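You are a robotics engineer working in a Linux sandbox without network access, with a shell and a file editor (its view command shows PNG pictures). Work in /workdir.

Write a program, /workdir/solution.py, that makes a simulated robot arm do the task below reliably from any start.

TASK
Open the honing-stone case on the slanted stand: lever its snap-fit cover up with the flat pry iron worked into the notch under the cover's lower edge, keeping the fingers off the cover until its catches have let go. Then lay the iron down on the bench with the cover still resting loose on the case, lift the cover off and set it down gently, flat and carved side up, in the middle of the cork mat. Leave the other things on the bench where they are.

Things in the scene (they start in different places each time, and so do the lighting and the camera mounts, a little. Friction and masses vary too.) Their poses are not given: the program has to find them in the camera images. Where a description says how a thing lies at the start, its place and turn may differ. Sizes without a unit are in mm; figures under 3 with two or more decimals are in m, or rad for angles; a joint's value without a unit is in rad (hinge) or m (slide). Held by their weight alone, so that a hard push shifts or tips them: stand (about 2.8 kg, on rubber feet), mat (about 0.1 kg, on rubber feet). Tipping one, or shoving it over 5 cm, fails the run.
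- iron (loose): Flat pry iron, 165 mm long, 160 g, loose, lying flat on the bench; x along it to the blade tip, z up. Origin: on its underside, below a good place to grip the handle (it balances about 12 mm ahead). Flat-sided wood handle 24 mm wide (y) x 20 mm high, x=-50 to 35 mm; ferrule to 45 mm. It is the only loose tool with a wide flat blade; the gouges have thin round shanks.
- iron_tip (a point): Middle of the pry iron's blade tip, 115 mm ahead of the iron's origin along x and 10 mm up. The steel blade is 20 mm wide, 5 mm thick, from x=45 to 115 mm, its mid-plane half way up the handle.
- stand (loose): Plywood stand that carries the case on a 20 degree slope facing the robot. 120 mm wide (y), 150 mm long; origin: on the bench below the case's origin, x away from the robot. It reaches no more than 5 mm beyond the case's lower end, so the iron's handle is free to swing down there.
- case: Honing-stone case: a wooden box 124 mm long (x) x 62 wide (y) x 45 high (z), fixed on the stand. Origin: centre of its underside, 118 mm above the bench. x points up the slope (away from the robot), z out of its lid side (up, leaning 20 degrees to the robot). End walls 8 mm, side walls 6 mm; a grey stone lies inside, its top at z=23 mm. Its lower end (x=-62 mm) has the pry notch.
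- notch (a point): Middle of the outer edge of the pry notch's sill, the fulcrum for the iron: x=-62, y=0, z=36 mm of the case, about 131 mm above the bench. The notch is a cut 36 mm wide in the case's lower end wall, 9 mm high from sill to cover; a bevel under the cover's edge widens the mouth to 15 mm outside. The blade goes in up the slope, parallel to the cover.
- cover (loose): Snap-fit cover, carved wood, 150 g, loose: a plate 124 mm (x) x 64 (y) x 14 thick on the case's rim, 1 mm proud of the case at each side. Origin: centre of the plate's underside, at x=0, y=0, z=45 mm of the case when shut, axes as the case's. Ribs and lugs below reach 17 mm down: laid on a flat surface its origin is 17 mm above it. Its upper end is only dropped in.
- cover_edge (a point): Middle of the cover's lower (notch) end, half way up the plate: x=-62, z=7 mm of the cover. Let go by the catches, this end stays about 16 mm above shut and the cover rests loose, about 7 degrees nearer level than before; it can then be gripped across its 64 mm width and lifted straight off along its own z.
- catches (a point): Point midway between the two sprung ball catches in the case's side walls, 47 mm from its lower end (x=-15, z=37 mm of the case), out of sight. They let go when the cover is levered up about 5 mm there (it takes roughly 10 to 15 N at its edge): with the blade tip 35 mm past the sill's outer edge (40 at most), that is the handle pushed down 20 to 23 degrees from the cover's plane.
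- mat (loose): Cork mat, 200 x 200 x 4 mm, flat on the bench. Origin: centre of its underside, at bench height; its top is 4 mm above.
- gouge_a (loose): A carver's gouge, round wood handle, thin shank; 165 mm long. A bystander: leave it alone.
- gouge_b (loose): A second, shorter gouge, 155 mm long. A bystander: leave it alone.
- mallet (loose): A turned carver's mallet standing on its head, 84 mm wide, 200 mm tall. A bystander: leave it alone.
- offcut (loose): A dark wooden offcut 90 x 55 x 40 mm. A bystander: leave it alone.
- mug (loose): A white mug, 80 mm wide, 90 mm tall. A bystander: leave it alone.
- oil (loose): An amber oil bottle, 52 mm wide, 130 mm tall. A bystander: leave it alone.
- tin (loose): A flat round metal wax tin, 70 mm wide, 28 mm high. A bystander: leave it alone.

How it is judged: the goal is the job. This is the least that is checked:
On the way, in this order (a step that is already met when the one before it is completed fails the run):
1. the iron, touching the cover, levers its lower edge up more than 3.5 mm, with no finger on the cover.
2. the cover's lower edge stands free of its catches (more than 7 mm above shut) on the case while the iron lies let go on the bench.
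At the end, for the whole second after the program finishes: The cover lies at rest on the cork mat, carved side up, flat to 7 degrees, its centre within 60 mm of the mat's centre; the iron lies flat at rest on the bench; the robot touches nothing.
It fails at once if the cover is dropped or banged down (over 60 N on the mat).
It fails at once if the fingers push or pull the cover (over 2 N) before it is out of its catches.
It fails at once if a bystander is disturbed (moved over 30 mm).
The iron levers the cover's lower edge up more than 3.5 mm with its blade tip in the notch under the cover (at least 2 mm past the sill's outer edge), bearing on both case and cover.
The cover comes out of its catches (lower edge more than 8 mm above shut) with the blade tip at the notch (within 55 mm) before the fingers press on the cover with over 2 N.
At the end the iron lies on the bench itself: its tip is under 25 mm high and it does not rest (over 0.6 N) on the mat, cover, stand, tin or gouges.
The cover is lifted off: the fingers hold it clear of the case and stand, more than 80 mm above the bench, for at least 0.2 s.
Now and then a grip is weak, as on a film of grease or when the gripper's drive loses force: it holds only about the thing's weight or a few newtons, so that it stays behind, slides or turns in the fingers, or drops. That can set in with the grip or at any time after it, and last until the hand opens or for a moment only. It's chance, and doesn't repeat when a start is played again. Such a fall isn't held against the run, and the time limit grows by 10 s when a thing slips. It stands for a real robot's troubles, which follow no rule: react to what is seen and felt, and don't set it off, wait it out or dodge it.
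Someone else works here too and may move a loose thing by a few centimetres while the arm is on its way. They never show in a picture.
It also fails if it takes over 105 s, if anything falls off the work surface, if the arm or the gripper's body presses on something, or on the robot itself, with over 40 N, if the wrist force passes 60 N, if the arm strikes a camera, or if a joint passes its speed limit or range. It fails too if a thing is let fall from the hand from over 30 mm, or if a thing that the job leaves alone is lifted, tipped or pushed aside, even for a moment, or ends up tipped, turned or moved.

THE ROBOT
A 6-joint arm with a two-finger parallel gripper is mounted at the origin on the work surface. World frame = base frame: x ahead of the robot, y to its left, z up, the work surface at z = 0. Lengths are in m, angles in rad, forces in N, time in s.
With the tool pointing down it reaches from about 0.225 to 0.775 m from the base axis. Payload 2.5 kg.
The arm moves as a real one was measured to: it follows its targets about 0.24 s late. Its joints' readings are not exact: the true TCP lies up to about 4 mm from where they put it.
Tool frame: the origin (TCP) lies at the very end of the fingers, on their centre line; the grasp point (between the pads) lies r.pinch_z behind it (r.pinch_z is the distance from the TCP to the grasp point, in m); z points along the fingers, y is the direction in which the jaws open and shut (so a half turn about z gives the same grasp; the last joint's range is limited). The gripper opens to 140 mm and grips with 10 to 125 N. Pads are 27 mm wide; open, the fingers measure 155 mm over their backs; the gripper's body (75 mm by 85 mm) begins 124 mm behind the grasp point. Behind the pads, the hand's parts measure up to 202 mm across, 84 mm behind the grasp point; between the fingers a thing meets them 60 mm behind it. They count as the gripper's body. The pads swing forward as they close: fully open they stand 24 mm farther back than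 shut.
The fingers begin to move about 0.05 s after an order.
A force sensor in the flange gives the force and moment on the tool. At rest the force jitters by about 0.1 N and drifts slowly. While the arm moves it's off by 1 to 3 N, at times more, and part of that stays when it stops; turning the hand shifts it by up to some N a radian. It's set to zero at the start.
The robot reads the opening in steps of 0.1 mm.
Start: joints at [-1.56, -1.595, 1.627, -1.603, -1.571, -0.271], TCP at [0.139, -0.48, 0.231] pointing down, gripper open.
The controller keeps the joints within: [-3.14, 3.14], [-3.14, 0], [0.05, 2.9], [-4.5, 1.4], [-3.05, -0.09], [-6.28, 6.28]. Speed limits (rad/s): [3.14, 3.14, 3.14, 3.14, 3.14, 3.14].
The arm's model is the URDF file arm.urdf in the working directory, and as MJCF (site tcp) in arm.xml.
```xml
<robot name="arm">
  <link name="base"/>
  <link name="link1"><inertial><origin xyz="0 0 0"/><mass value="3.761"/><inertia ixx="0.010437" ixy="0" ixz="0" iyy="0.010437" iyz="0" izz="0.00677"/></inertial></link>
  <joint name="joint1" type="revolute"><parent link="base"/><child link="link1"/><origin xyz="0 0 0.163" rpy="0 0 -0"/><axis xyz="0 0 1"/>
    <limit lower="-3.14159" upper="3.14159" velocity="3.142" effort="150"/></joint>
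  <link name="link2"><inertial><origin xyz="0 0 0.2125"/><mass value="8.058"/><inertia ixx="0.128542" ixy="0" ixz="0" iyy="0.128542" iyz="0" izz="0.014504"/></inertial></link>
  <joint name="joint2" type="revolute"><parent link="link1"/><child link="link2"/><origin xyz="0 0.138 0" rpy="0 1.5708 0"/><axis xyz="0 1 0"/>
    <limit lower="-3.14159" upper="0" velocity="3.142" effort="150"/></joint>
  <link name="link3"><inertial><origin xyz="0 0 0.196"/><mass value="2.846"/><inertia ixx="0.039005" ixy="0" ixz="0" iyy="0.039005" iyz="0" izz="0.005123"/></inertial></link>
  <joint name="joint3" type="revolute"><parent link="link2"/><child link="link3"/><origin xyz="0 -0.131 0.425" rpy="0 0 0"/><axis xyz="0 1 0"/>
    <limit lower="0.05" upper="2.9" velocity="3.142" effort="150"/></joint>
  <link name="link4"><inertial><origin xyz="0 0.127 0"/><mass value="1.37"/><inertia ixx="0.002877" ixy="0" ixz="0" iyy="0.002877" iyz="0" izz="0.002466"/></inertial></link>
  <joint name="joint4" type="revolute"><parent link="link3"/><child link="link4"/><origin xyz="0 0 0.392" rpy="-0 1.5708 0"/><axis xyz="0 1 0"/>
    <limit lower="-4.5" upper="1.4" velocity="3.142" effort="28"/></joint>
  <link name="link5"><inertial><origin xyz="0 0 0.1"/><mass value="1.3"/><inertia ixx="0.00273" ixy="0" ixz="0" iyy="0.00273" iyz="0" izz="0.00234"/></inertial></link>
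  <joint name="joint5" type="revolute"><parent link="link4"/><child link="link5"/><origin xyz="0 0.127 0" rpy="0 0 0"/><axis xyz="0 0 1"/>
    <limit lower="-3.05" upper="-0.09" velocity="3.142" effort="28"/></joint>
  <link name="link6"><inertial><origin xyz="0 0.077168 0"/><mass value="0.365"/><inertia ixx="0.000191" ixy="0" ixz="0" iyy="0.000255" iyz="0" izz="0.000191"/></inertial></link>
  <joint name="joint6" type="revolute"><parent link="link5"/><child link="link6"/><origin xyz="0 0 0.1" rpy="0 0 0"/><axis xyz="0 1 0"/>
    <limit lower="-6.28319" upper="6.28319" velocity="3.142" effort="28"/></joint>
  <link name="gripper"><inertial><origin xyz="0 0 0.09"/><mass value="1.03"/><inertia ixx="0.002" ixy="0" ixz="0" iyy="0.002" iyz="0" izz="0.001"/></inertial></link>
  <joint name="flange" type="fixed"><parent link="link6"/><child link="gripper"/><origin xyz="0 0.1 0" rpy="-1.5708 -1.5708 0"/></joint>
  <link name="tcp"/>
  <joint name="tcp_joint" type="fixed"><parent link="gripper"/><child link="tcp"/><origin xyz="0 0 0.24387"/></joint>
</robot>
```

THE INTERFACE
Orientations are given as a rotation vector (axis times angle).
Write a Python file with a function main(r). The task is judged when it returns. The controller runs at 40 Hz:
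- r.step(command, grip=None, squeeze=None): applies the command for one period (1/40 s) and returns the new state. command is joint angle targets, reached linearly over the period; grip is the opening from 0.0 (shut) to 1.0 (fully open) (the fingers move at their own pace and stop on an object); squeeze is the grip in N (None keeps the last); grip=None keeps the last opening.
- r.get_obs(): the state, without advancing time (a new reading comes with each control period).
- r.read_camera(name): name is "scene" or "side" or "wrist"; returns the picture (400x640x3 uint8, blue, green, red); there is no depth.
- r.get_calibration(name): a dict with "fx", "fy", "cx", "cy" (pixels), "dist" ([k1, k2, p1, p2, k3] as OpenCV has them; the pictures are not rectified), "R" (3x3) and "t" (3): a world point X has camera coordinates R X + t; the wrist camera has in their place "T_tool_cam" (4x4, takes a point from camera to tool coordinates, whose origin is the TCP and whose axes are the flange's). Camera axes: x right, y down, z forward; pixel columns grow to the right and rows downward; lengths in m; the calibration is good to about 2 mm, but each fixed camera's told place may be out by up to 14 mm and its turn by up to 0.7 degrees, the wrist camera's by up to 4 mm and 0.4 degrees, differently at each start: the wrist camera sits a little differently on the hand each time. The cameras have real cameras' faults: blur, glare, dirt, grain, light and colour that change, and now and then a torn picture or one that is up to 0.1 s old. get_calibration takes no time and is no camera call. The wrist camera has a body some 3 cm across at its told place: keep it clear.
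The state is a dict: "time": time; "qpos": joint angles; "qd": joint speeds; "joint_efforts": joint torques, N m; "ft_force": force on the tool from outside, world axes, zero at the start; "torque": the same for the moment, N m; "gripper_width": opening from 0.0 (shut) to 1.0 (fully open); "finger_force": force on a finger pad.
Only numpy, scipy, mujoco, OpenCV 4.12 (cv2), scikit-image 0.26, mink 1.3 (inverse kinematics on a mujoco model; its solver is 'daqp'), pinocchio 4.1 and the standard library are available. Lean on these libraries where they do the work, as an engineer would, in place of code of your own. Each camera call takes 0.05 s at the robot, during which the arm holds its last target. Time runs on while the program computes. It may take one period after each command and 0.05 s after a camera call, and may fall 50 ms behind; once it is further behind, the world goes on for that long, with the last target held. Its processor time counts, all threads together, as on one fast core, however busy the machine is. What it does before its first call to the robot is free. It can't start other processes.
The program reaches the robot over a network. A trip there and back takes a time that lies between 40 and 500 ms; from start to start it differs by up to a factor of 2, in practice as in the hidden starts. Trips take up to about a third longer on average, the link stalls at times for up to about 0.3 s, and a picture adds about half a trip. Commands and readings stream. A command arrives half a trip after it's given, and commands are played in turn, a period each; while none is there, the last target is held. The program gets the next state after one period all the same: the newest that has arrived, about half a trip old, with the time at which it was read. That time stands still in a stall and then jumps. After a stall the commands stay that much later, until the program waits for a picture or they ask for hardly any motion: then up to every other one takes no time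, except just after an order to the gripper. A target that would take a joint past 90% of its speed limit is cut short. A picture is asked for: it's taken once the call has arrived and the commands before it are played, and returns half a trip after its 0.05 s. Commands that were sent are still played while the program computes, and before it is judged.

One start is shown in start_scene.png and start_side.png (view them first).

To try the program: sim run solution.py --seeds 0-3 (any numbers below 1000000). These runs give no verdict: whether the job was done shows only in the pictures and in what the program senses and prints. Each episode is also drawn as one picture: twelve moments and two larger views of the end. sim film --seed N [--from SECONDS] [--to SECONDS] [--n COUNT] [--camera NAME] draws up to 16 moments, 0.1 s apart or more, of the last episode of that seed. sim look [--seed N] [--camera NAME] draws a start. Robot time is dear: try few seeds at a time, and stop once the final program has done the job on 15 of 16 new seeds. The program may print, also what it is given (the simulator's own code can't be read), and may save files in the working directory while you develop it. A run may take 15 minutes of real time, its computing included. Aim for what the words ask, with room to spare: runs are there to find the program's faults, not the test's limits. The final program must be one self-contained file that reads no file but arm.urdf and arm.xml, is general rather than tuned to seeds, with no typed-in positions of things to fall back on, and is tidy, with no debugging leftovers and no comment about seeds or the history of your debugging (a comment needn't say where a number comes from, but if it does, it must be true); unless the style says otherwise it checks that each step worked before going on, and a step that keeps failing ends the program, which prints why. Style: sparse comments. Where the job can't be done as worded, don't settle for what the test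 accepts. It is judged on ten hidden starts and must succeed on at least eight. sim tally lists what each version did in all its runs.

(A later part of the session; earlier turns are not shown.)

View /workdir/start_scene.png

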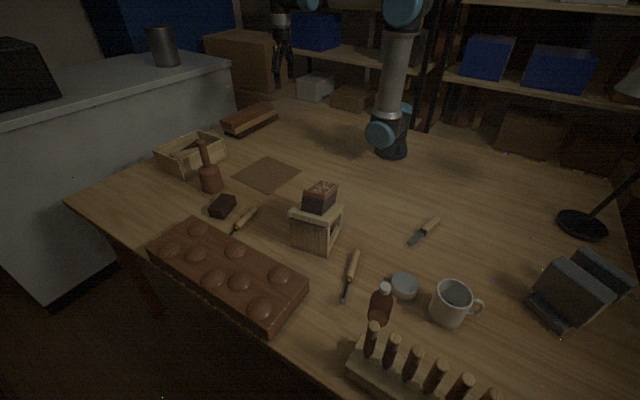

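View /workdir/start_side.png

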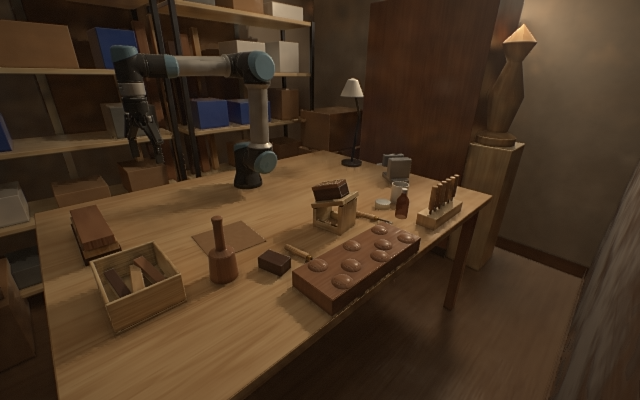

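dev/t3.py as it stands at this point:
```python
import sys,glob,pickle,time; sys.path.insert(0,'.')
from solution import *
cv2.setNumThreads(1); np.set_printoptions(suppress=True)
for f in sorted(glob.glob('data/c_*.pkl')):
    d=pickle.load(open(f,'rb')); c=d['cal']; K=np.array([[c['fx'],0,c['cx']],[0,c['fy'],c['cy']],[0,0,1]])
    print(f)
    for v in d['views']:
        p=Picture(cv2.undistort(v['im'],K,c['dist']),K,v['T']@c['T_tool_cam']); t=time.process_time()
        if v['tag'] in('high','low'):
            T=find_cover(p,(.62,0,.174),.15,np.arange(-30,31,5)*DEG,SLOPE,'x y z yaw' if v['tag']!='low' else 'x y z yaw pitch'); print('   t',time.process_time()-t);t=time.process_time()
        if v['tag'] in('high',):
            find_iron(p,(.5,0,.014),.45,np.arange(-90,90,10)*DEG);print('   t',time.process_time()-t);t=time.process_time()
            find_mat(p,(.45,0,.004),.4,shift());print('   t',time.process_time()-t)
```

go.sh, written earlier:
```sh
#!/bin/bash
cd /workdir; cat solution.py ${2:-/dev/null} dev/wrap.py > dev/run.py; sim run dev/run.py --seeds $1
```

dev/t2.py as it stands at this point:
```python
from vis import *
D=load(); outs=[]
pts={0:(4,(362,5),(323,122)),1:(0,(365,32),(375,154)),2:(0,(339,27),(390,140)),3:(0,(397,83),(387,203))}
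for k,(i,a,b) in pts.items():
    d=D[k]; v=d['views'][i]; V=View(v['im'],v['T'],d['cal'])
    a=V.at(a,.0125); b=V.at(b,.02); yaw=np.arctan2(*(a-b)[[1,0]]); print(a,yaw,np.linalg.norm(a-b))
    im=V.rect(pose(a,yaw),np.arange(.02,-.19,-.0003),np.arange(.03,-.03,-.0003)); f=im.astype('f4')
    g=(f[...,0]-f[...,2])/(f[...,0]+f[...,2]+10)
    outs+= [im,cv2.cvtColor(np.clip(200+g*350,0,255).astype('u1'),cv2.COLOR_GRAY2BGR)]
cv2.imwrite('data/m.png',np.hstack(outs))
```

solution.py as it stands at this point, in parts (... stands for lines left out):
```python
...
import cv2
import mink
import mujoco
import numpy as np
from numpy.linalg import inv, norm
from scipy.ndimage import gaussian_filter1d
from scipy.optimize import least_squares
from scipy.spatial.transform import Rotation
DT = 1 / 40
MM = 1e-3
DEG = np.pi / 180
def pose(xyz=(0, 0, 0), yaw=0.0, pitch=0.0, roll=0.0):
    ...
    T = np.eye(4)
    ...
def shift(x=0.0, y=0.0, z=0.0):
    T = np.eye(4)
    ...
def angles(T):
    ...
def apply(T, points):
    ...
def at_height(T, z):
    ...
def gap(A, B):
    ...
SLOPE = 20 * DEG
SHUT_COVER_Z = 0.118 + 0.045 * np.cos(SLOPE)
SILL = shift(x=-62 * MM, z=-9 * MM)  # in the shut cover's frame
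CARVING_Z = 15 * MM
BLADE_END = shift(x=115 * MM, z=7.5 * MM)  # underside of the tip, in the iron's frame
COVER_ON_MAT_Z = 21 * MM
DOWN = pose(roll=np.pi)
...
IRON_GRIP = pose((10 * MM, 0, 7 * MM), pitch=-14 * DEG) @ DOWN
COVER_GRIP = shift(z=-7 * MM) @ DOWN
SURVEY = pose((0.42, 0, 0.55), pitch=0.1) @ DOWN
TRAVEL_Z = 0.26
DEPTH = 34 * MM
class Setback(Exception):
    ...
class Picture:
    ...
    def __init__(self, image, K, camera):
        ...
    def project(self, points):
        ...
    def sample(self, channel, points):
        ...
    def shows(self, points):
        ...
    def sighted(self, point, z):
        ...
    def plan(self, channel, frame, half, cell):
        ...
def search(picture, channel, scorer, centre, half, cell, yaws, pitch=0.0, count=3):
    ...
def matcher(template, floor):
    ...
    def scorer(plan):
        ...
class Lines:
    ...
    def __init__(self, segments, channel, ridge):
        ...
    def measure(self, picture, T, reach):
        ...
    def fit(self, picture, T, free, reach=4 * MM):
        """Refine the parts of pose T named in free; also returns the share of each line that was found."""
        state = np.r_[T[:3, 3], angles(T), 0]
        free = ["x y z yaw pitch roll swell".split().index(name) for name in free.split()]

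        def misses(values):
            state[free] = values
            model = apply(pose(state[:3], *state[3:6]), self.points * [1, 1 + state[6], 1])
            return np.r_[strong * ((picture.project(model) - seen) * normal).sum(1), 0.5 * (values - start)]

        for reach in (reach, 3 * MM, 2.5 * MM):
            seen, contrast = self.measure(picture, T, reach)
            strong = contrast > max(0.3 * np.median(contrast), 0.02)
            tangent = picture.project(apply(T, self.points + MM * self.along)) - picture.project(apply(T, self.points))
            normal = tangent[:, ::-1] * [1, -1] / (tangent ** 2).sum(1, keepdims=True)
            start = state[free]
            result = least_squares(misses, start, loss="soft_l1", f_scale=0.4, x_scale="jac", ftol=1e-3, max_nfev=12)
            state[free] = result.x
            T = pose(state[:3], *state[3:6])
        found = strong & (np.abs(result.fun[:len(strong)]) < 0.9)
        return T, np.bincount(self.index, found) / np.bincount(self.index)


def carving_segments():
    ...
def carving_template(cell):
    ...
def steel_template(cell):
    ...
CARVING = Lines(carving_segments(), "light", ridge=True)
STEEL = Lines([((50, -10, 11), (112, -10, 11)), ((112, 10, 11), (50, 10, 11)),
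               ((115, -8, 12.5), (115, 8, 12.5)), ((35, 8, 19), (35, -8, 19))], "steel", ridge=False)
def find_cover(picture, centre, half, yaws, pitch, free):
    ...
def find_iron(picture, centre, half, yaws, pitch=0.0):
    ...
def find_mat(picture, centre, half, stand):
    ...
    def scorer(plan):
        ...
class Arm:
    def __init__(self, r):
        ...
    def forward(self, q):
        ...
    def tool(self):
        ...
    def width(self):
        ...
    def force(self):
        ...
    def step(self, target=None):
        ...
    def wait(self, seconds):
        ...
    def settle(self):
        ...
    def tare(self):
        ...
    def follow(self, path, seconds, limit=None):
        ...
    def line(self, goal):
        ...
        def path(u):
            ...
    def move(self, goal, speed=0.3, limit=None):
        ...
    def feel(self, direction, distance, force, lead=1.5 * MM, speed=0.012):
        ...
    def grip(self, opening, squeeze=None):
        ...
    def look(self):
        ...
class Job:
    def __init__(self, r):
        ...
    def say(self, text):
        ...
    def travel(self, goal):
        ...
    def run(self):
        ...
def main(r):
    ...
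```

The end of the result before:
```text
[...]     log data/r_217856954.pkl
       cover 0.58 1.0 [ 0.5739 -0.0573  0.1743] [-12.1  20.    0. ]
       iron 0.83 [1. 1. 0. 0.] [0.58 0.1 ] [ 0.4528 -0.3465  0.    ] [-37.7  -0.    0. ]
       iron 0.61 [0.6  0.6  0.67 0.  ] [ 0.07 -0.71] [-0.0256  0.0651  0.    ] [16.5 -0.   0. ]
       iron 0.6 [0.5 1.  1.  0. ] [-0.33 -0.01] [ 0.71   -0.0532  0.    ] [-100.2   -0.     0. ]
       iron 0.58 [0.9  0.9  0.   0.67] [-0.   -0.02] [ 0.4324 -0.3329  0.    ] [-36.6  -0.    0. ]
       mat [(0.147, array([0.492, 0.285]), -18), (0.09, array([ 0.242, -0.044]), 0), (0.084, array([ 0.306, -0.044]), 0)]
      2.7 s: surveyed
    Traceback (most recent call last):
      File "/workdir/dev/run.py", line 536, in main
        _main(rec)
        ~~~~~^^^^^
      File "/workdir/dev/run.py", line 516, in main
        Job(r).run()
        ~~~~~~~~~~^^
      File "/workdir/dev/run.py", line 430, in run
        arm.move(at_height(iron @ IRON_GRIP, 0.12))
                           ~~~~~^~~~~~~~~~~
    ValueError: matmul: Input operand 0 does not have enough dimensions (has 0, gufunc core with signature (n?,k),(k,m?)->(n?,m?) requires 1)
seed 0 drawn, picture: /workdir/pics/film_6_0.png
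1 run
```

```bash
cd /workdir && python3 - <<'E'
s=open('solution.py').read()
s=s.replace("np.abs(result.fun[:len(strong)]) < 0.9)","np.abs(result.fun[:len(strong)]) < 0.4 + 0.7 * norm(normal, axis=1))")
open('solution.py','w').write(s)
E
python3 dev/t3.py | grep -v ' t '
```

```text
data/c_217320511_41907.pkl
   cover 0.65 1.0 [0.5799 0.0237 0.1743] [-6.6 20.   0. ]
   iron 0.88 [1. 1. 1. 1.] [ 0.65 -0.06] [0.5111 0.2697 0.    ] [-3.1 -0.   0. ]
   mat [(0.112, array([ 0.445, -0.289]), 5), (0.078, array([ 0.65 , -0.032]), 0), (0.072, array([0.594, 0.16 ]), 0)]
   cover 0.45 1.0 [0.5808 0.0244 0.1739] [-6.8 20.4  0. ]
data/c_217320584_36630.pkl
   cover 0.6 0.66 [0.6642 0.0203 0.1731] [-5.8 20.  -0. ]
   iron 0.9 [1.   1.   0.67 0.  ] [0.92 0.1 ] [ 0.4558 -0.3138  0.    ] [-10.8  -0.    0. ]
   mat [(0.15, array([0.457, 0.337]), 9), (0.054, array([ 0.662, -0.104]), 0), (0.052, array([0.662, 0.324]), 0)]
   cover 0.49 0.89 [0.663  0.0213 0.1759] [-5.7 19.4 -0. ]
data/c_217323625_44117.pkl
   cover 0.63 0.72 [ 0.6441 -0.0544  0.1796] [-3.2 20.  -0. ]
   iron 0.91 [1. 1. 1. 1.] [1.11 0.08] [ 0.4694 -0.325   0.    ] [10.5 -0.   0. ]
   mat [(0.122, array([0.462, 0.254]), 5), (0.06, array([0.418, 0.25 ]), 5), (0.059, array([ 0.606, -0.2  ]), 0)]
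   cover 0.61 1.0 [ 0.6435 -0.0545  0.1767] [-3.2 19.4 -0. ]
data/c_217324106_33809.pkl
   cover 0.69 1.0 [0.5836 0.0716 0.1757] [ 6.9 20.   0. ]
   iron 0.9 [1. 1. 1. 1.] [0.85 0.06] [ 0.3828 -0.3243  0.    ] [-19.6  -0.    0. ]
   mat [(0.148, array([0.428, 0.242]), -9), (0.077, array([ 0.658, -0.084]), 0), (0.063, array([ 0.61 , -0.088]), 0)]
   cover 0.55 1.0 [0.5837 0.0732 0.1748] [ 6.9 19.8  0. ]
```

```bash
cd /workdir && sed -i 's/< 0.4 + 0.7 \* norm/< 0.4 + 0.9 * norm/' solution.py && dev/go.sh 0
```

```text
seed 0: ran (50.37 s, 0.54 s of it while the program computed)
  peaks (forces smoothed over 0.04 s; joint_speed as a share of its limit): {'wrist_N': 12.56, 'joint_speed': 0.38}
  printed:
    log data/r_217890828.pkl
       cover 0.58 1.0 [ 0.5739 -0.0573  0.1743] [-12.1  20.    0. ]
       iron 0.83 [1. 1. 1. 1.] [0.58 0.1 ] [ 0.4528 -0.3465  0.    ] [-37.7  -0.    0. ]
       mat [(0.147, array([0.492, 0.285]), -18), (0.09, array([ 0.242, -0.044]), 0), (0.084, array([ 0.306, -0.044]), 0)]
      2.7 s: surveyed
       iron 0.91 [1. 1. 1. 1.] [ 0.58 -0.32] [ 0.4552 -0.3462  0.    ] [-38.5  -0.    0. ]
       iron 0.9 [1. 1. 1. 1.] [ 0.81 -0.32] [ 0.4554 -0.3461  0.    ] [-38.5  -0.    0. ]
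      8.9 s: gripped 0.018334000000000003 99.26102028010064 [-0.08049824  0.2625758   7.71562637]
       iron 0.87 [1. 1. 1. 1.] [ 0.37 -0.29] [ 0.4543 -0.3474  0.    ] [-38.6  -0.    0. ]
    [[ 1.     -0.001  -0.0011 -0.0002]
     [ 0.0009  1.     -0.0005  0.0016]
     [ 0.0011  0.0005  1.      0.0006]
     [ 0.      0.      0.      1.    ]]
       cover 0.5 1.0 [ 0.5744 -0.0583  0.1759] [-12.2  20.   -0. ]
    [1. 1. 1. 1.] [[ 1.      0.0087  0.      0.0003]
     [-0.0087  1.      0.0032  0.0011]
     [ 0.     -0.0032  1.     -0.0001]
     [ 0.      0.      0.      1.    ]]
    dz 0.001512513672509097
       cover 0.49 1.0 [ 0.5747 -0.0582  0.1744] [-12.2  20.   -0. ]
    entered [ 0.19217742  0.12722136 -0.27755241]
     17.9 s: sill 0.004994419788111506
     20.1 s: in [-1.69915327  0.44703666  3.30790213]
     23.7 s: levered [ 1.21504539 -0.21203179 -2.23400023]
       cover 0.44 1.0 [ 0.5745 -0.0584  0.1844] [-12.2  13.9  -1.6]
    [1. 1. 1. 1.] [[ 1.      0.009   0.      0.0003]
     [-0.009   1.      0.0033  0.0011]
     [ 0.     -0.0033  1.     -0.0001]
     [ 0.      0.      0.      1.    ]]
     33.1 s: bench 0.0033542699793188135
       cover 0.6 0.97 [ 0.5744 -0.0579  0.1814] [-12.   12.1  -5.1]
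     39.6 s: gripped 0.062418 41.40263595178567 [-1.47040044  0.58246562  2.01658539]
     46.9 s: mat 0.004163142197280978
       cover 0.69 1.0 [0.4926 0.2859 0.0385] [29.9 -0.5 -7.6]
       mat [(0.102, array([0.492, 0.285]), -18), (0.032, array([0.53 , 0.273]), -18), (0.031, array([0.461, 0.292]), -14)]
     48.9 s: done
seed 0 drawn, picture: /workdir/pics/film_7_0.png
1 run
```

View /workdir/pics/film_7_0.png

```bash
cd /workdir && cat > dev/show.py <<'E'
import sys,pickle,cv2,numpy as np
d=pickle.load(open(sys.argv[1],'rb'))
ims=[]
sel=[int(a) for a in sys.argv[2:]] or range(len(d['pics']))
for i in sel:
    n,im,o,k=d['pics'][i]; im=im.copy(); cv2.putText(im,f"{i} t={o['time']:.1f}",(5,390),0,.7,(0,255,0),2); ims.append(im)
while len(ims)%3: ims.append(ims[0]*0)
cv2.imwrite('data/m.png',np.vstack([np.hstack(ims[i:i+3]) for i in range(0,len(ims),3)]))
E
cat > dev/trace.py <<'E'
import sys,pickle,numpy as np; sys.path.insert(0,'.')
from solution import *
np.set_printoptions(precision=1,suppress=True,linewidth=200)
d=pickle.load(open(sys.argv[1],'rb')); a,b,k=float(sys.argv[2]),float(sys.argv[3]),int(sys.argv[4])
c=mink.Configuration(mujoco.MjModel.from_xml_path('arm.xml'))
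def fk(q): c.update(np.array(q)); return c.get_transform_frame_to_world('tcp','site').as_matrix()
for q,g,s,o in d['steps'][::k]:
    if a<=o['time']<=b:
        C,M=fk(q),fk(o['qpos']); print(f"{o['time']:.2f}",C[:3,3]*1e3,f"{angles(C@DOWN)[1]/DEG:.1f}",M[:3,3]*1e3,f"{angles(M@DOWN)[1]/DEG:.1f}",'F',o['ft_force'],'M',np.array2string(o['torque'],precision=2),f"w {o['gripper_width']*140:.1f} ff {o['finger_force']:.0f}")
E
python3 dev/show.py data/r_217890828.pkl; python3 dev/trace.py data/r_217890828.pkl 7 10 4;  python3 dev/trace.py data/r_217890828.pkl 16 26 4
```

View /workdir/data/m.png

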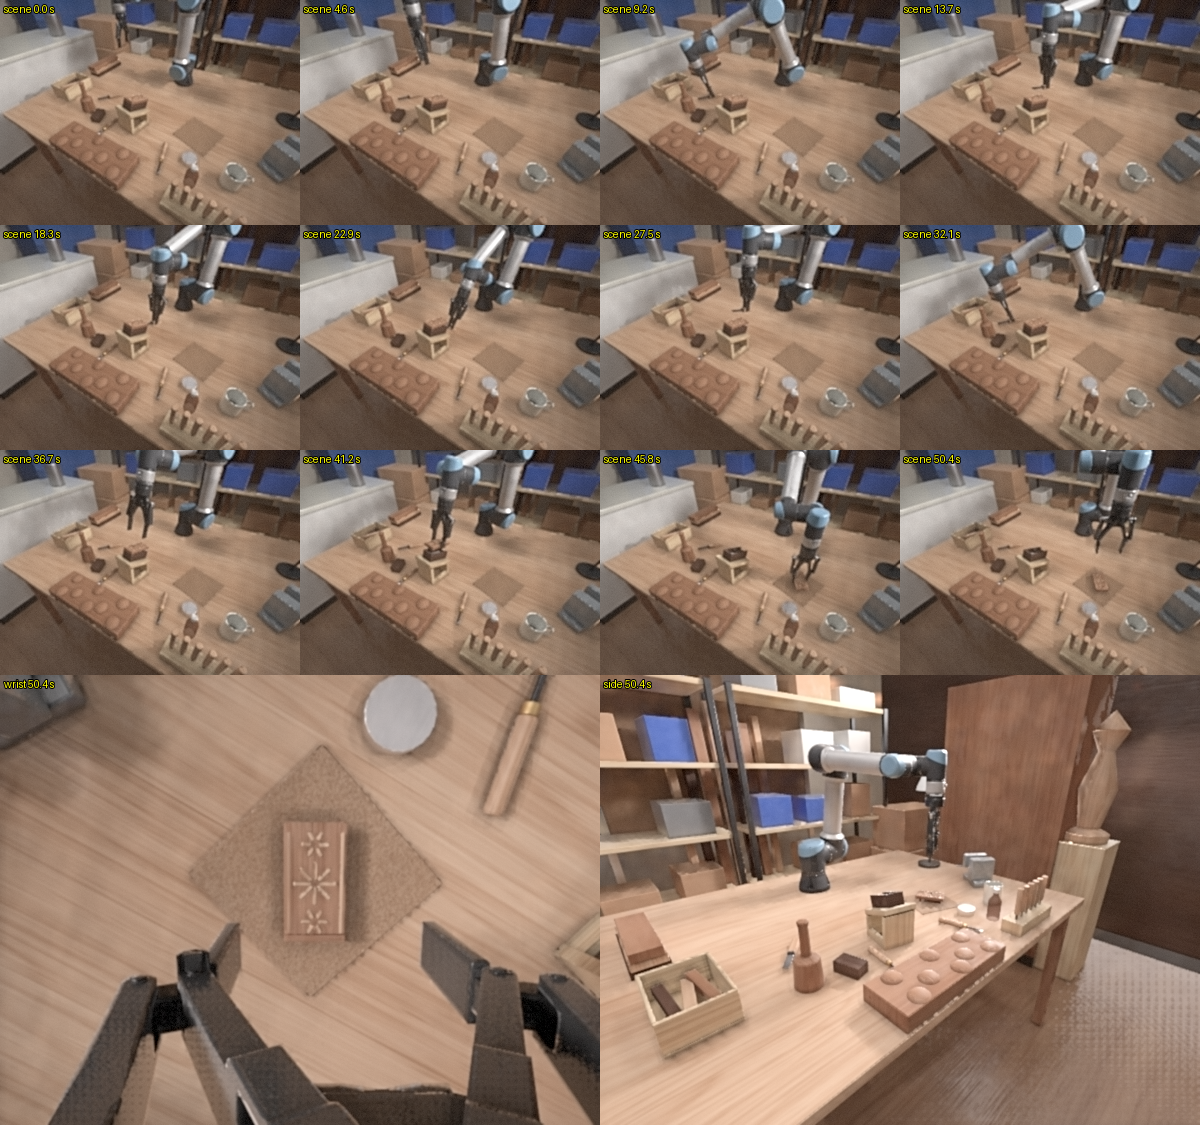

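```text
7.03 [ 463.  -352.4   40. ] -14.0 [ 463.  -352.4   40.2] -14.0 F [-4.4 -0.6  1.7] M [-0.29 -0.22  0.05] w 60.0 ff 0
7.13 [ 463.  -352.4   39.6] -14.0 [ 463.  -352.4   40.1] -14.0 F [-4.7 -0.3  1.6] M [-0.29 -0.22  0.05] w 60.0 ff 0
7.22 [ 463.  -352.4   36.3] -14.0 [ 463.  -352.4   40. ] -14.0 F [-4.6 -0.2  1.7] M [-0.28 -0.2   0.05] w 60.0 ff 0
7.33 [ 463.1 -352.4   29.1] -14.0 [ 463.  -352.4   40. ] -14.0 F [-4.4 -0.2  1.8] M [-0.28 -0.21  0.04] w 60.0 ff 0
7.43 [ 463.1 -352.4   20.1] -14.0 [ 463.  -352.4   39.3] -14.0 F [-4.5 -0.2  2. ] M [-0.29 -0.21  0.05] w 60.0 ff 0
7.53 [ 463.2 -352.3   12.2] -14.0 [ 463.1 -352.5   36.9] -14.0 F [-4.2 -0.1  2.1] M [-0.28 -0.22  0.05] w 60.0 ff 0
7.63 [ 463.2 -352.3    7.8] -14.0 [ 463.1 -352.5   31.3] -14.0 F [-4.5 -0.4  1.9] M [-0.29 -0.22  0.04] w 60.0 ff 0
7.72 [ 463.2 -352.3    7. ] -14.0 [ 463.2 -352.5   24.8] -14.0 F [-4.8 -0.   1.3] M [-0.29 -0.23  0.04] w 60.0 ff 0
7.83 [ 463.2 -352.3    7. ] -14.0 [ 463.1 -352.4   17.7] -14.0 F [-4.2 -0.1  1.3] M [-0.3  -0.22  0.05] w 60.0 ff 0
7.92 [ 463.2 -352.3    7. ] -14.0 [ 463.2 -352.4   12.5] -14.0 F [-4.4  0.2  1.9] M [-0.31 -0.24  0.05] w 60.0 ff 0
8.03 [ 463.2 -352.3    7. ] -14.0 [ 463.1 -352.3    9.3] -14.0 F [-4.5 -0.7  1.5] M [-0.28 -0.23  0.04] w 60.0 ff 0
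8.13 [ 463.2 -352.3    7. ] -14.0 [ 463.2 -352.3    8. ] -14.0 F [-4.3 -0.5  1.5] M [-0.29 -0.23  0.05] w 60.0 ff 0
8.23 [ 463.2 -352.3    7. ] -14.0 [ 463.2 -352.3    7.5] -14.0 F [-4.3 -0.4  2. ] M [-0.3  -0.23  0.04] w 60.0 ff 0
8.32 [ 463.2 -352.3    7. ] -14.0 [ 463.2 -352.3    7.2] -14.0 F [-4.4 -0.8  1.9] M [-0.29 -0.22  0.05] w 60.0 ff 0
8.43 [ 463.2 -352.3    7. ] -14.0 [ 463.2 -352.3    7.1] -14.0 F [-4.5 -0.6  2. ] M [-0.28 -0.22  0.06] w 60.0 ff 0
8.53 [ 463.2 -352.3    7. ] -14.0 [ 463.2 -352.3    7. ] -14.0 F [-4.4 -0.3  2. ] M [-0.28 -0.21  0.05] w 60.0 ff 0
8.62 [ 463.2 -352.3    7. ] -14.0 [ 463.2 -352.3    7. ] -14.0 F [-4.3 -0.6  1.8] M [-0.3  -0.22  0.04] w 54.1 ff 0
8.73 [ 463.2 -352.3    7. ] -14.0 [ 463.2 -352.3    7. ] -14.0 F [-4.3 -0.5  1.9] M [-0.29 -0.23  0.05] w 27.2 ff 0
8.82 [ 463.2 -352.3    7. ] -14.0 [ 463.4 -352.6    7.6] -13.9 F [-4.6 -0.2 10.2] M [0.28 0.41 0.03] w 18.3 ff 99
8.93 [ 463.2 -352.3    7. ] -14.0 [ 463.4 -352.6    7.6] -13.9 F [-4.7 -0.1  9.3] M [0.25 0.35 0.02] w 18.3 ff 99
9.03 [ 463.2 -352.3    7. ] -14.0 [ 463.4 -352.6    7.6] -13.9 F [-4.4 -0.1  9.5] M [0.25 0.36 0.03] w 18.3 ff 99
9.12 [ 463.2 -352.3    7. ] -14.0 [ 463.4 -352.6    7.6] -13.9 F [-4.5  0.   9.6] M [0.25 0.36 0.03] w 18.3 ff 99
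9.23 [ 463.2 -352.3    7. ] -14.0 [ 463.4 -352.6    7.6] -13.9 F [-4.6 -0.1  9.4] M [0.25 0.35 0.02] w 18.3 ff 99
9.61 [ 463.2 -352.3    7. ] -14.0 [ 463.4 -352.6    7.6] -13.9 F [-4.5 -0.1  9.4] M [0.25 0.35 0.02] w 18.3 ff 99
9.71 [ 463.2 -352.3    9.9] -14.0 [ 463.4 -352.6    7.6] -13.9 F [-4.5 -0.   9.4] M [0.24 0.35 0.03] w 18.3 ff 99
9.80 [ 463.2 -352.3   21.7] -14.0 [ 463.4 -352.6    7.6] -13.9 F [-4.5 -0.   9.1] M [0.22 0.33 0.03] w 18.3 ff 99
9.90 [ 463.2 -352.3   44.6] -14.0 [ 463.3 -352.4    7.7] -14.0 F [-4.6 -0.4 -0.1] M [-0.38 -0.32  0.04] w 18.3 ff 99
10.00 [ 463.2 -352.3   77.8] -14.0 [ 463.  -352.1   10.4] -14.0 F [-4.5 -0.1 -1.3] M [-0.39 -0.33  0.05] w 18.3 ff 99
16.00 [433.5 -26.2  99.4] 6.1 [427.4 -24.8  97.1] 6.0 F [-7.1 -2.3 -1.9] M [-0.03  0.49  0.04] w 18.3 ff 98
16.10 [433.5 -26.2  99.4] 6.1 [429.9 -25.4  98. ] 6.0 F [-6.6 -2.3 -2.1] M [-0.04  0.48  0.04] w 18.3 ff 98
16.20 [433.5 -26.2  99.4] 6.1 [431.6 -25.7  98.7] 6.0 F [-6.9 -2.7 -2.4] M [-0.03  0.48  0.04] w 18.3 ff 98
16.30 [433.5 -26.2  99.4] 6.1 [432.6 -25.9  99. ] 6.0 F [-6.9 -2.7 -2.3] M [-0.04  0.48  0.04] w 18.3 ff 98
16.40 [433.5 -26.2  99.4] 6.1 [433.1 -26.   99.2] 6.0 F [-7.5 -2.6 -2.1] M [-0.03  0.5   0.05] w 18.3 ff 98
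16.50 [433.5 -26.2  99.4] 6.1 [433.3 -26.1  99.2] 6.0 F [-7.1 -2.3 -2.3] M [-0.04  0.5   0.03] w 18.3 ff 98
16.59 [434.  -26.2  98.3] 6.1 [433.4 -26.1  99.3] 6.0 F [-7.2 -2.5 -2.3] M [-0.04  0.49  0.04] w 18.3 ff 98
16.70 [434.1 -26.3  97.9] 6.1 [433.4 -26.1  99.3] 6.0 F [-7.2 -2.4 -2.2] M [-0.03  0.49  0.03] w 18.3 ff 98
16.80 [434.1 -26.3  97.8] 6.1 [433.5 -26.1  99.1] 6.0 F [-7.  -2.3 -2. ] M [-0.02  0.51  0.03] w 18.3 ff 98
16.90 [434.3 -26.3  97.3] 6.1 [433.7 -26.2  98.5] 6.0 F [-6.7 -2.3 -2.1] M [-0.04  0.49  0.04] w 18.3 ff 98
17.00 [434.5 -26.4  96.9] 6.1 [433.8 -26.2  98.2] 6.0 F [-7.  -2.6 -2.1] M [-0.02  0.5   0.02] w 18.3 ff 98
17.10 [434.6 -26.4  96.6] 6.1 [434.  -26.2  97.8] 6.0 F [-6.8 -2.3 -1.8] M [-0.03  0.49  0.04] w 18.3 ff 98
17.20 [434.7 -26.4  96.2] 6.1 [434.1 -26.3  97.4] 6.0 F [-6.9 -2.7 -2. ] M [-0.03  0.48  0.03] w 18.3 ff 98
17.30 [434.9 -26.4  95.8] 6.1 [434.2 -26.3  97. ] 6.0 F [-7.2 -2.6 -2.1] M [-0.03  0.49  0.04] w 18.3 ff 98
17.40 [435.  -26.5  95.4] 6.1 [434.4 -26.3  96.7] 6.0 F [-7.3 -2.7 -2. ] M [-0.03  0.5   0.03] w 18.3 ff 98
17.49 [435.1 -26.5  95. ] 6.1 [434.5 -26.3  96.3] 6.0 F [-7.  -2.8 -2.2] M [-0.06  0.5   0.02] w 18.3 ff 98
17.60 [435.3 -26.5  94.6] 6.1 [434.7 -26.4  95.9] 6.0 F [-7.2 -2.8 -2.5] M [-0.04  0.49  0.05] w 18.3 ff 98
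17.70 [435.4 -26.6  94.2] 6.1 [434.8 -26.4  95.5] 6.0 F [-7.3 -2.7 -2.3] M [-0.04  0.5   0.04] w 18.3 ff 98
17.80 [435.5 -26.6  93.9] 6.1 [434.9 -26.4  95.1] 6.0 F [-7.2 -2.3 -2. ] M [-0.05  0.51  0.05] w 18.3 ff 98
17.90 [435.7 -26.6  93.5] 6.1 [435.1 -26.5  94.8] 6.1 F [-8.1 -2.1 -0.7] M [-0.02  0.58  0.03] w 18.3 ff 99
18.00 [435.1 -26.5  95.1] 6.1 [435.3 -26.5  94.5] 6.1 F [-8.8 -1.8  0.8] M [0.01 0.66 0.04] w 18.3 ff 99
18.10 [434.6 -26.4  96.6] 6.1 [435.5 -26.6  94.2] 6.1 F [-9.6 -2.   2. ] M [0.05 0.75 0.04] w 18.3 ff 99
18.20 [434.7 -26.4  96.7] 6.1 [435.4 -26.6  94.2] 6.1 F [-9.3 -2.1  1.3] M [0.02 0.69 0.04] w 18.3 ff 99
18.30 [435.6 -26.6  97. ] 6.1 [435.1 -26.5  95. ] 6.1 F [-6.5 -2.7 -1.5] M [-0.06  0.43  0.03] w 18.3 ff 98
18.40 [437.5 -27.   97.7] 6.1 [434.8 -26.4  95.7] 6.0 F [-6.8 -2.6 -2.1] M [-0.04  0.5   0.03] w 18.3 ff 98
18.50 [440.4 -27.6  98.8] 6.1 [434.8 -26.4  96.2] 6.0 F [-7.1 -2.8 -2.1] M [-0.02  0.5   0.04] w 18.3 ff 98
18.59 [444.2 -28.5 100.2] 6.1 [435.4 -26.5  96.6] 6.0 F [-7.2 -2.4 -1.8] M [-0.02  0.51  0.02] w 18.3 ff 98
18.70 [448.4 -29.4 101.8] 6.1 [436.9 -26.9  97.3] 6.0 F [-6.9 -2.5 -2.4] M [-0.03  0.52  0.03] w 18.3 ff 98
18.79 [452.5 -30.2 103.3] 6.1 [439.  -27.3  98.2] 6.0 F [-7.  -2.3 -2. ] M [-0.02  0.51  0.03] w 18.3 ff 98
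18.90 [456.1 -31.  104.7] 6.1 [442.5 -28.1  99.5] 6.0 F [-6.9 -2.5 -2.4] M [-0.04  0.5   0.03] w 18.3 ff 98
19.00 [458.9 -31.6 105.7] 6.1 [446.2 -28.9 100.9] 6.0 F [-7.3 -3.2 -2.4] M [-0.03  0.51  0.03] w 18.3 ff 98
19.10 [460.5 -32.  106.3] 6.1 [450.  -29.7 102.3] 6.0 F [-7.  -2.5 -2.1] M [-0.03  0.49  0.03] w 18.3 ff 98
19.20 [461.1 -32.1 106.5] 6.1 [453.6 -30.5 103.7] 6.0 F [-7.4 -2.4 -1.8] M [-0.04  0.49  0.05] w 18.3 ff 98
19.30 [461.2 -32.1 106.5] 6.1 [456.6 -31.1 104.8] 6.0 F [-7.5 -2.4 -2.2] M [-0.03  0.47  0.02] w 18.3 ff 98
19.40 [461.8 -32.3 104.7] 6.1 [458.7 -31.6 105.6] 6.0 F [-7.3 -2.8 -2.7] M [-0.03  0.49  0.03] w 18.3 ff 98
19.49 [461.9 -32.3 104.7] 6.1 [459.9 -31.8 106. ] 6.0 F [-6.8 -2.6 -2.2] M [-0.03  0.48  0.03] w 18.3 ff 98
19.60 [461.9 -32.3 104.7] 6.1 [460.7 -32.  105.8] 6.0 F [-6.7 -2.1 -2.2] M [-0.02  0.47  0.05] w 18.3 ff 98
19.70 [461.9 -32.3 104.7] 6.1 [461.2 -32.1 105.3] 6.0 F [-6.9 -2.3 -2.3] M [-0.03  0.49  0.03] w 18.3 ff 98
19.80 [461.9 -32.3 104.7] 6.1 [461.5 -32.2 104.9] 6.0 F [-7.9 -1.8 -0.4] M [0.01 0.62 0.04] w 18.3 ff 99
20.14 [461.9 -32.3 104.7] 6.1 [461.8 -32.2 104.7] 6.1 F [-9.2 -2.   1.3] M [0.07 0.8  0.05] w 18.3 ff 99
20.24 [461.9 -32.3 104.6] 6.1 [461.8 -32.2 104.7] 6.1 F [-9.2 -1.7  1.5] M [0.08 0.83 0.05] w 18.3 ff 99
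20.34 [461.9 -32.3 104.5] 6.2 [461.8 -32.2 104.7] 6.1 F [-9.1 -1.8  1.4] M [0.09 0.84 0.05] w 18.3 ff 99
20.44 [462.  -32.3 104.2] 6.5 [461.8 -32.2 104.7] 6.1 F [-9.  -1.5  1.4] M [0.1  0.84 0.05] w 18.3 ff 99
20.53 [462.2 -32.3 103.7] 6.9 [461.9 -32.3 104.7] 6.1 F [-8.9 -1.6  1.3] M [0.09 0.83 0.06] w 18.3 ff 99
20.64 [462.4 -32.4 103.1] 7.4 [461.9 -32.3 104.5] 6.2 F [-8.9 -2.2  1.1] M [0.03 0.82 0.03] w 18.3 ff 99
20.74 [462.7 -32.4 102.3] 8.1 [462.  -32.3 104.3] 6.4 F [-9.2 -1.9  0.8] M [0.03 0.83 0.04] w 18.3 ff 99
20.84 [463.1 -32.5 101.3] 9.0 [462.1 -32.3 103.9] 6.7 F [-8.8 -2.1  1. ] M [0.03 0.82 0.04] w 18.3 ff 99
20.94 [463.6 -32.6 100.1] 10.0 [462.3 -32.4 103.4] 7.2 F [-8.8 -2.4  0.2] M [0.04 0.78 0.04] w 18.3 ff 99
21.04 [464.2 -32.8  98.8] 11.2 [462.6 -32.4 102.6] 7.8 F [-8.6 -2.1  0.1] M [0.03 0.76 0.03] w 18.3 ff 99
21.14 [464.9 -32.9  97.3] 12.5 [463.  -32.5 101.7] 8.6 F [-8.2 -1.8 -0. ] M [0.04 0.75 0.03] w 18.3 ff 99
21.24 [465.7 -33.1  95.8] 13.9 [463.4 -32.6 100.6] 9.5 F [-7.5 -2.3 -0.3] M [0.04 0.73 0.03] w 18.3 ff 98
21.34 [466.6 -33.3  94.1] 15.5 [464.  -32.7  99.4] 10.6 F [-7.5 -2.2 -0.7] M [0.05 0.73 0.03] w 18.3 ff 98
21.44 [467.5 -33.5  92.5] 17.0 [464.6 -32.9  98. ] 11.8 F [-7.6 -2.  -1.1] M [0.06 0.75 0.05] w 18.3 ff 98
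21.54 [468.6 -33.7  90.8] 18.7 [465.4 -33.   96.5] 13.2 F [-7.5 -2.1 -1.6] M [0.06 0.75 0.03] w 18.3 ff 98
21.64 [469.6 -33.9  89.1] 20.3 [466.2 -33.2  94.8] 14.6 F [-6.6 -1.8 -2.3] M [0.09 0.8  0.03] w 18.3 ff 98
21.74 [470.7 -34.2  87.5] 21.9 [467.1 -33.4  93.2] 16.1 F [-6.3 -2.1 -2.2] M [0.1  0.87 0.04] w 18.3 ff 98
21.84 [471.9 -34.4  85.9] 23.4 [468.1 -33.6  91.5] 17.7 F [-5.7 -2.1 -1.7] M [0.15 0.97 0.05] w 18.3 ff 98
21.94 [472.9 -34.6  84.5] 24.9 [469.2 -33.8  89.8] 19.3 F [-5.9 -1.8 -1.5] M [0.2  1.1  0.05] w 18.3 ff 98
22.04 [474.  -34.9  83.2] 26.3 [470.2 -34.1  88.1] 20.9 F [-5.9 -2.3 -2.2] M [0.2  1.14 0.05] w 18.3 ff 98
22.14 [475.  -35.1  82. ] 27.5 [471.3 -34.3  86.5] 22.4 F [-4.5 -2.4 -3.7] M [0.18 1.06 0.06] w 18.3 ff 98
22.24 [475.9 -35.3  81. ] 28.6 [472.4 -34.5  85. ] 23.9 F [-5.3 -2.6 -4.4] M [0.19 1.23 0.03] w 18.3 ff 98
22.34 [476.7 -35.4  80.1] 29.6 [473.3 -34.7  83.5] 25.3 F [-4.7 -2.4 -5.6] M [0.19 1.4  0.  ] w 18.3 ff 98
22.44 [477.3 -35.6  79.4] 30.4 [474.2 -34.9  82.2] 26.6 F [-4.9 -2.5 -6.3] M [ 0.2   1.54 -0.01] w 18.3 ff 98
22.54 [477.9 -35.7  78.9] 31.0 [475.1 -35.1  81. ] 27.8 F [-4.7 -2.9 -6.8] M [ 0.22  1.6  -0.03] w 18.3 ff 98
22.63 [478.2 -35.8  78.5] 31.5 [475.9 -35.3  80.3] 28.8 F [-6.4 -3.  -4.5] M [ 0.17  1.4  -0.02] w 18.3 ff 99
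22.73 [478.5 -35.8  78.2] 31.8 [476.7 -35.5  79.7] 29.7 F [-6.2 -2.5 -4.1] M [ 0.17  1.42 -0.03] w 18.3 ff 98
22.84 [478.7 -35.9  78.1] 32.0 [477.3 -35.6  79. ] 30.5 F [-5.5 -2.3 -4.6] M [ 0.18  1.45 -0.02] w 18.3 ff 98
22.93 [478.7 -35.9  78. ] 32.0 [477.8 -35.7  78.6] 31.0 F [-6.1 -2.  -4.4] M [ 0.19  1.46 -0.03] w 18.3 ff 98
23.04 [478.8 -35.9  78. ] 32.1 [478.1 -35.7  78.2] 31.4 F [-5.8 -2.8 -4.3] M [ 0.18  1.47 -0.03] w 18.3 ff 98
23.13 [478.8 -35.9  78. ] 32.1 [478.3 -35.8  78. ] 31.7 F [-5.7 -2.8 -4.3] M [ 0.19  1.48 -0.03] w 18.3 ff 98
23.24 [478.8 -35.9  78. ] 32.1 [478.5 -35.8  77.9] 31.9 F [-6.  -2.9 -4.4] M [ 0.2   1.48 -0.03] w 18.3 ff 98
23.34 [478.8 -35.9  78. ] 32.1 [478.5 -35.8  77.8] 32.0 F [-5.7 -2.7 -4.6] M [ 0.18  1.49 -0.02] w 18.3 ff 98
23.44 [478.8 -35.9  78. ] 32.1 [478.6 -35.8  77.8] 32.0 F [-6.  -2.4 -4.6] M [ 0.19  1.49 -0.03] w 18.3 ff 98
23.78 [478.7 -35.9  78. ] 32.0 [478.6 -35.8  77.8] 32.0 F [-5.7 -2.7 -4.4] M [ 0.18  1.49 -0.02] w 18.3 ff 98
23.89 [478.2 -35.8  78.6] 31.4 [478.6 -35.8  77.8] 32.0 F [-5.8 -2.7 -4.6] M [ 0.19  1.48 -0.04] w 18.3 ff 98
23.99 [476.9 -35.5  80. ] 29.9 [478.6 -35.8  77.8] 32.0 F [-5.9 -2.7 -4.5] M [ 0.19  1.48 -0.02] w 18.3 ff 98
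24.06 [474.7 -35.   82.5] 27.4 [478.5 -35.8  77.8] 32.0 F [-5.9 -2.7 -4.8] M [ 0.18  1.48 -0.04] w 18.3 ff 98
24.06 [472.1 -34.5  86. ] 24.0 [478.5 -35.8  77.8] 32.0 F [-5.9 -2.7 -4.8] M [ 0.18  1.48 -0.04] w 18.3 ff 98
24.06 [469.2 -33.8  90.2] 20.1 [478.5 -35.8  77.8] 32.0 F [-5.9 -2.7 -4.8] M [ 0.18  1.48 -0.04] w 18.3 ff 98
24.39 [466.5 -33.3  94.7] 16.0 [477.  -35.5  79.7] 30.0 F [-5.8 -2.7 -4.3] M [ 0.16  1.38 -0.04] w 18.3 ff 98
24.49 [464.3 -32.8  99. ] 12.3 [476.4 -35.3  80.1] 29.4 F [-6.3 -2.8 -4.9] M [ 0.19  1.46 -0.02] w 18.3 ff 98
24.58 [462.7 -32.4 102.5] 9.4 [475.3 -35.1  81. ] 28.2 F [-6.1 -2.4 -4.3] M [ 0.18  1.42 -0.02] w 18.3 ff 98
24.69 [461.8 -32.2 105. ] 7.3 [473.7 -34.9  83.3] 25.6 F [-6.8 -2.1 -4.6] M [ 0.15  1.31 -0.02] w 18.3 ff 98
24.78 [461.3 -32.1 106.2] 6.3 [471.9 -34.6  86.2] 22.7 F [-7.5 -2.4 -3.6] M [ 0.13  1.2  -0.  ] w 18.3 ff 98
24.89 [461.2 -32.1 106.5] 6.1 [469.5 -34.1  90.4] 18.8 F [-7.4 -2.  -3.1] M [0.1  1.13 0.  ] w 18.3 ff 99
24.98 [460.9 -32.1 106.4] 6.1 [467.4 -33.6  94.2] 15.5 F [-7.1 -3.  -2.7] M [0.04 0.9  0.01] w 18.3 ff 98
25.08 [458.5 -31.5 105.5] 6.1 [465.4 -33.2  98.2] 12.3 F [-6.3 -2.2 -3.7] M [0.02 0.71 0.02] w 18.3 ff 98
25.19 [452.7 -30.3 103.4] 6.1 [463.6 -32.7 101.7] 9.5 F [-6.4 -3.  -2.6] M [-0.02  0.59  0.02] w 18.3 ff 98
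25.29 [444.  -28.4 100.1] 6.1 [462.5 -32.5 104. ] 7.8 F [-6.3 -2.7 -2.1] M [-0.02  0.52  0.03] w 18.3 ff 98
25.39 [433.8 -26.2  96.3] 6.1 [461.8 -32.3 105.2] 6.9 F [-6.5 -2.5 -2.3] M [-0.04  0.48  0.03] w 18.3 ff 98
25.49 [424.1 -24.1  92.7] 6.1 [460.8 -32.  105.7] 6.4 F [-5.9 -2.2 -2.1] M [-0.05  0.45  0.03] w 18.3 ff 98
25.59 [416.7 -22.5  90. ] 6.1 [458.4 -31.6 105.1] 6.2 F [-5.8 -2.8 -2. ] M [-0.06  0.42  0.03] w 18.3 ff 98
25.68 [412.7 -21.7  88.5] 6.1 [454.1 -30.6 103.7] 6.1 F [-7.1 -2.5 -1.8] M [-0.04  0.42  0.02] w 18.3 ff 98
25.79 [411.6 -21.4  88.1] 6.1 [446.5 -29.  101. ] 6.1 F [-6.6 -2.4 -2.2] M [-0.03  0.45  0.03] w 18.3 ff 98
25.89 [411.2 -21.3  89.1] 6.1 [437.8 -27.1  97.8] 6.1 F [-6.7 -2.1 -2.1] M [-0.03  0.48  0.03] w 18.3 ff 98
25.99 [408.  -20.7  98.1] 6.1 [429.  -25.2  94.6] 6.0 F [-7.6 -2.5 -1.7] M [-0.02  0.52  0.03] w 18.3 ff 98
```

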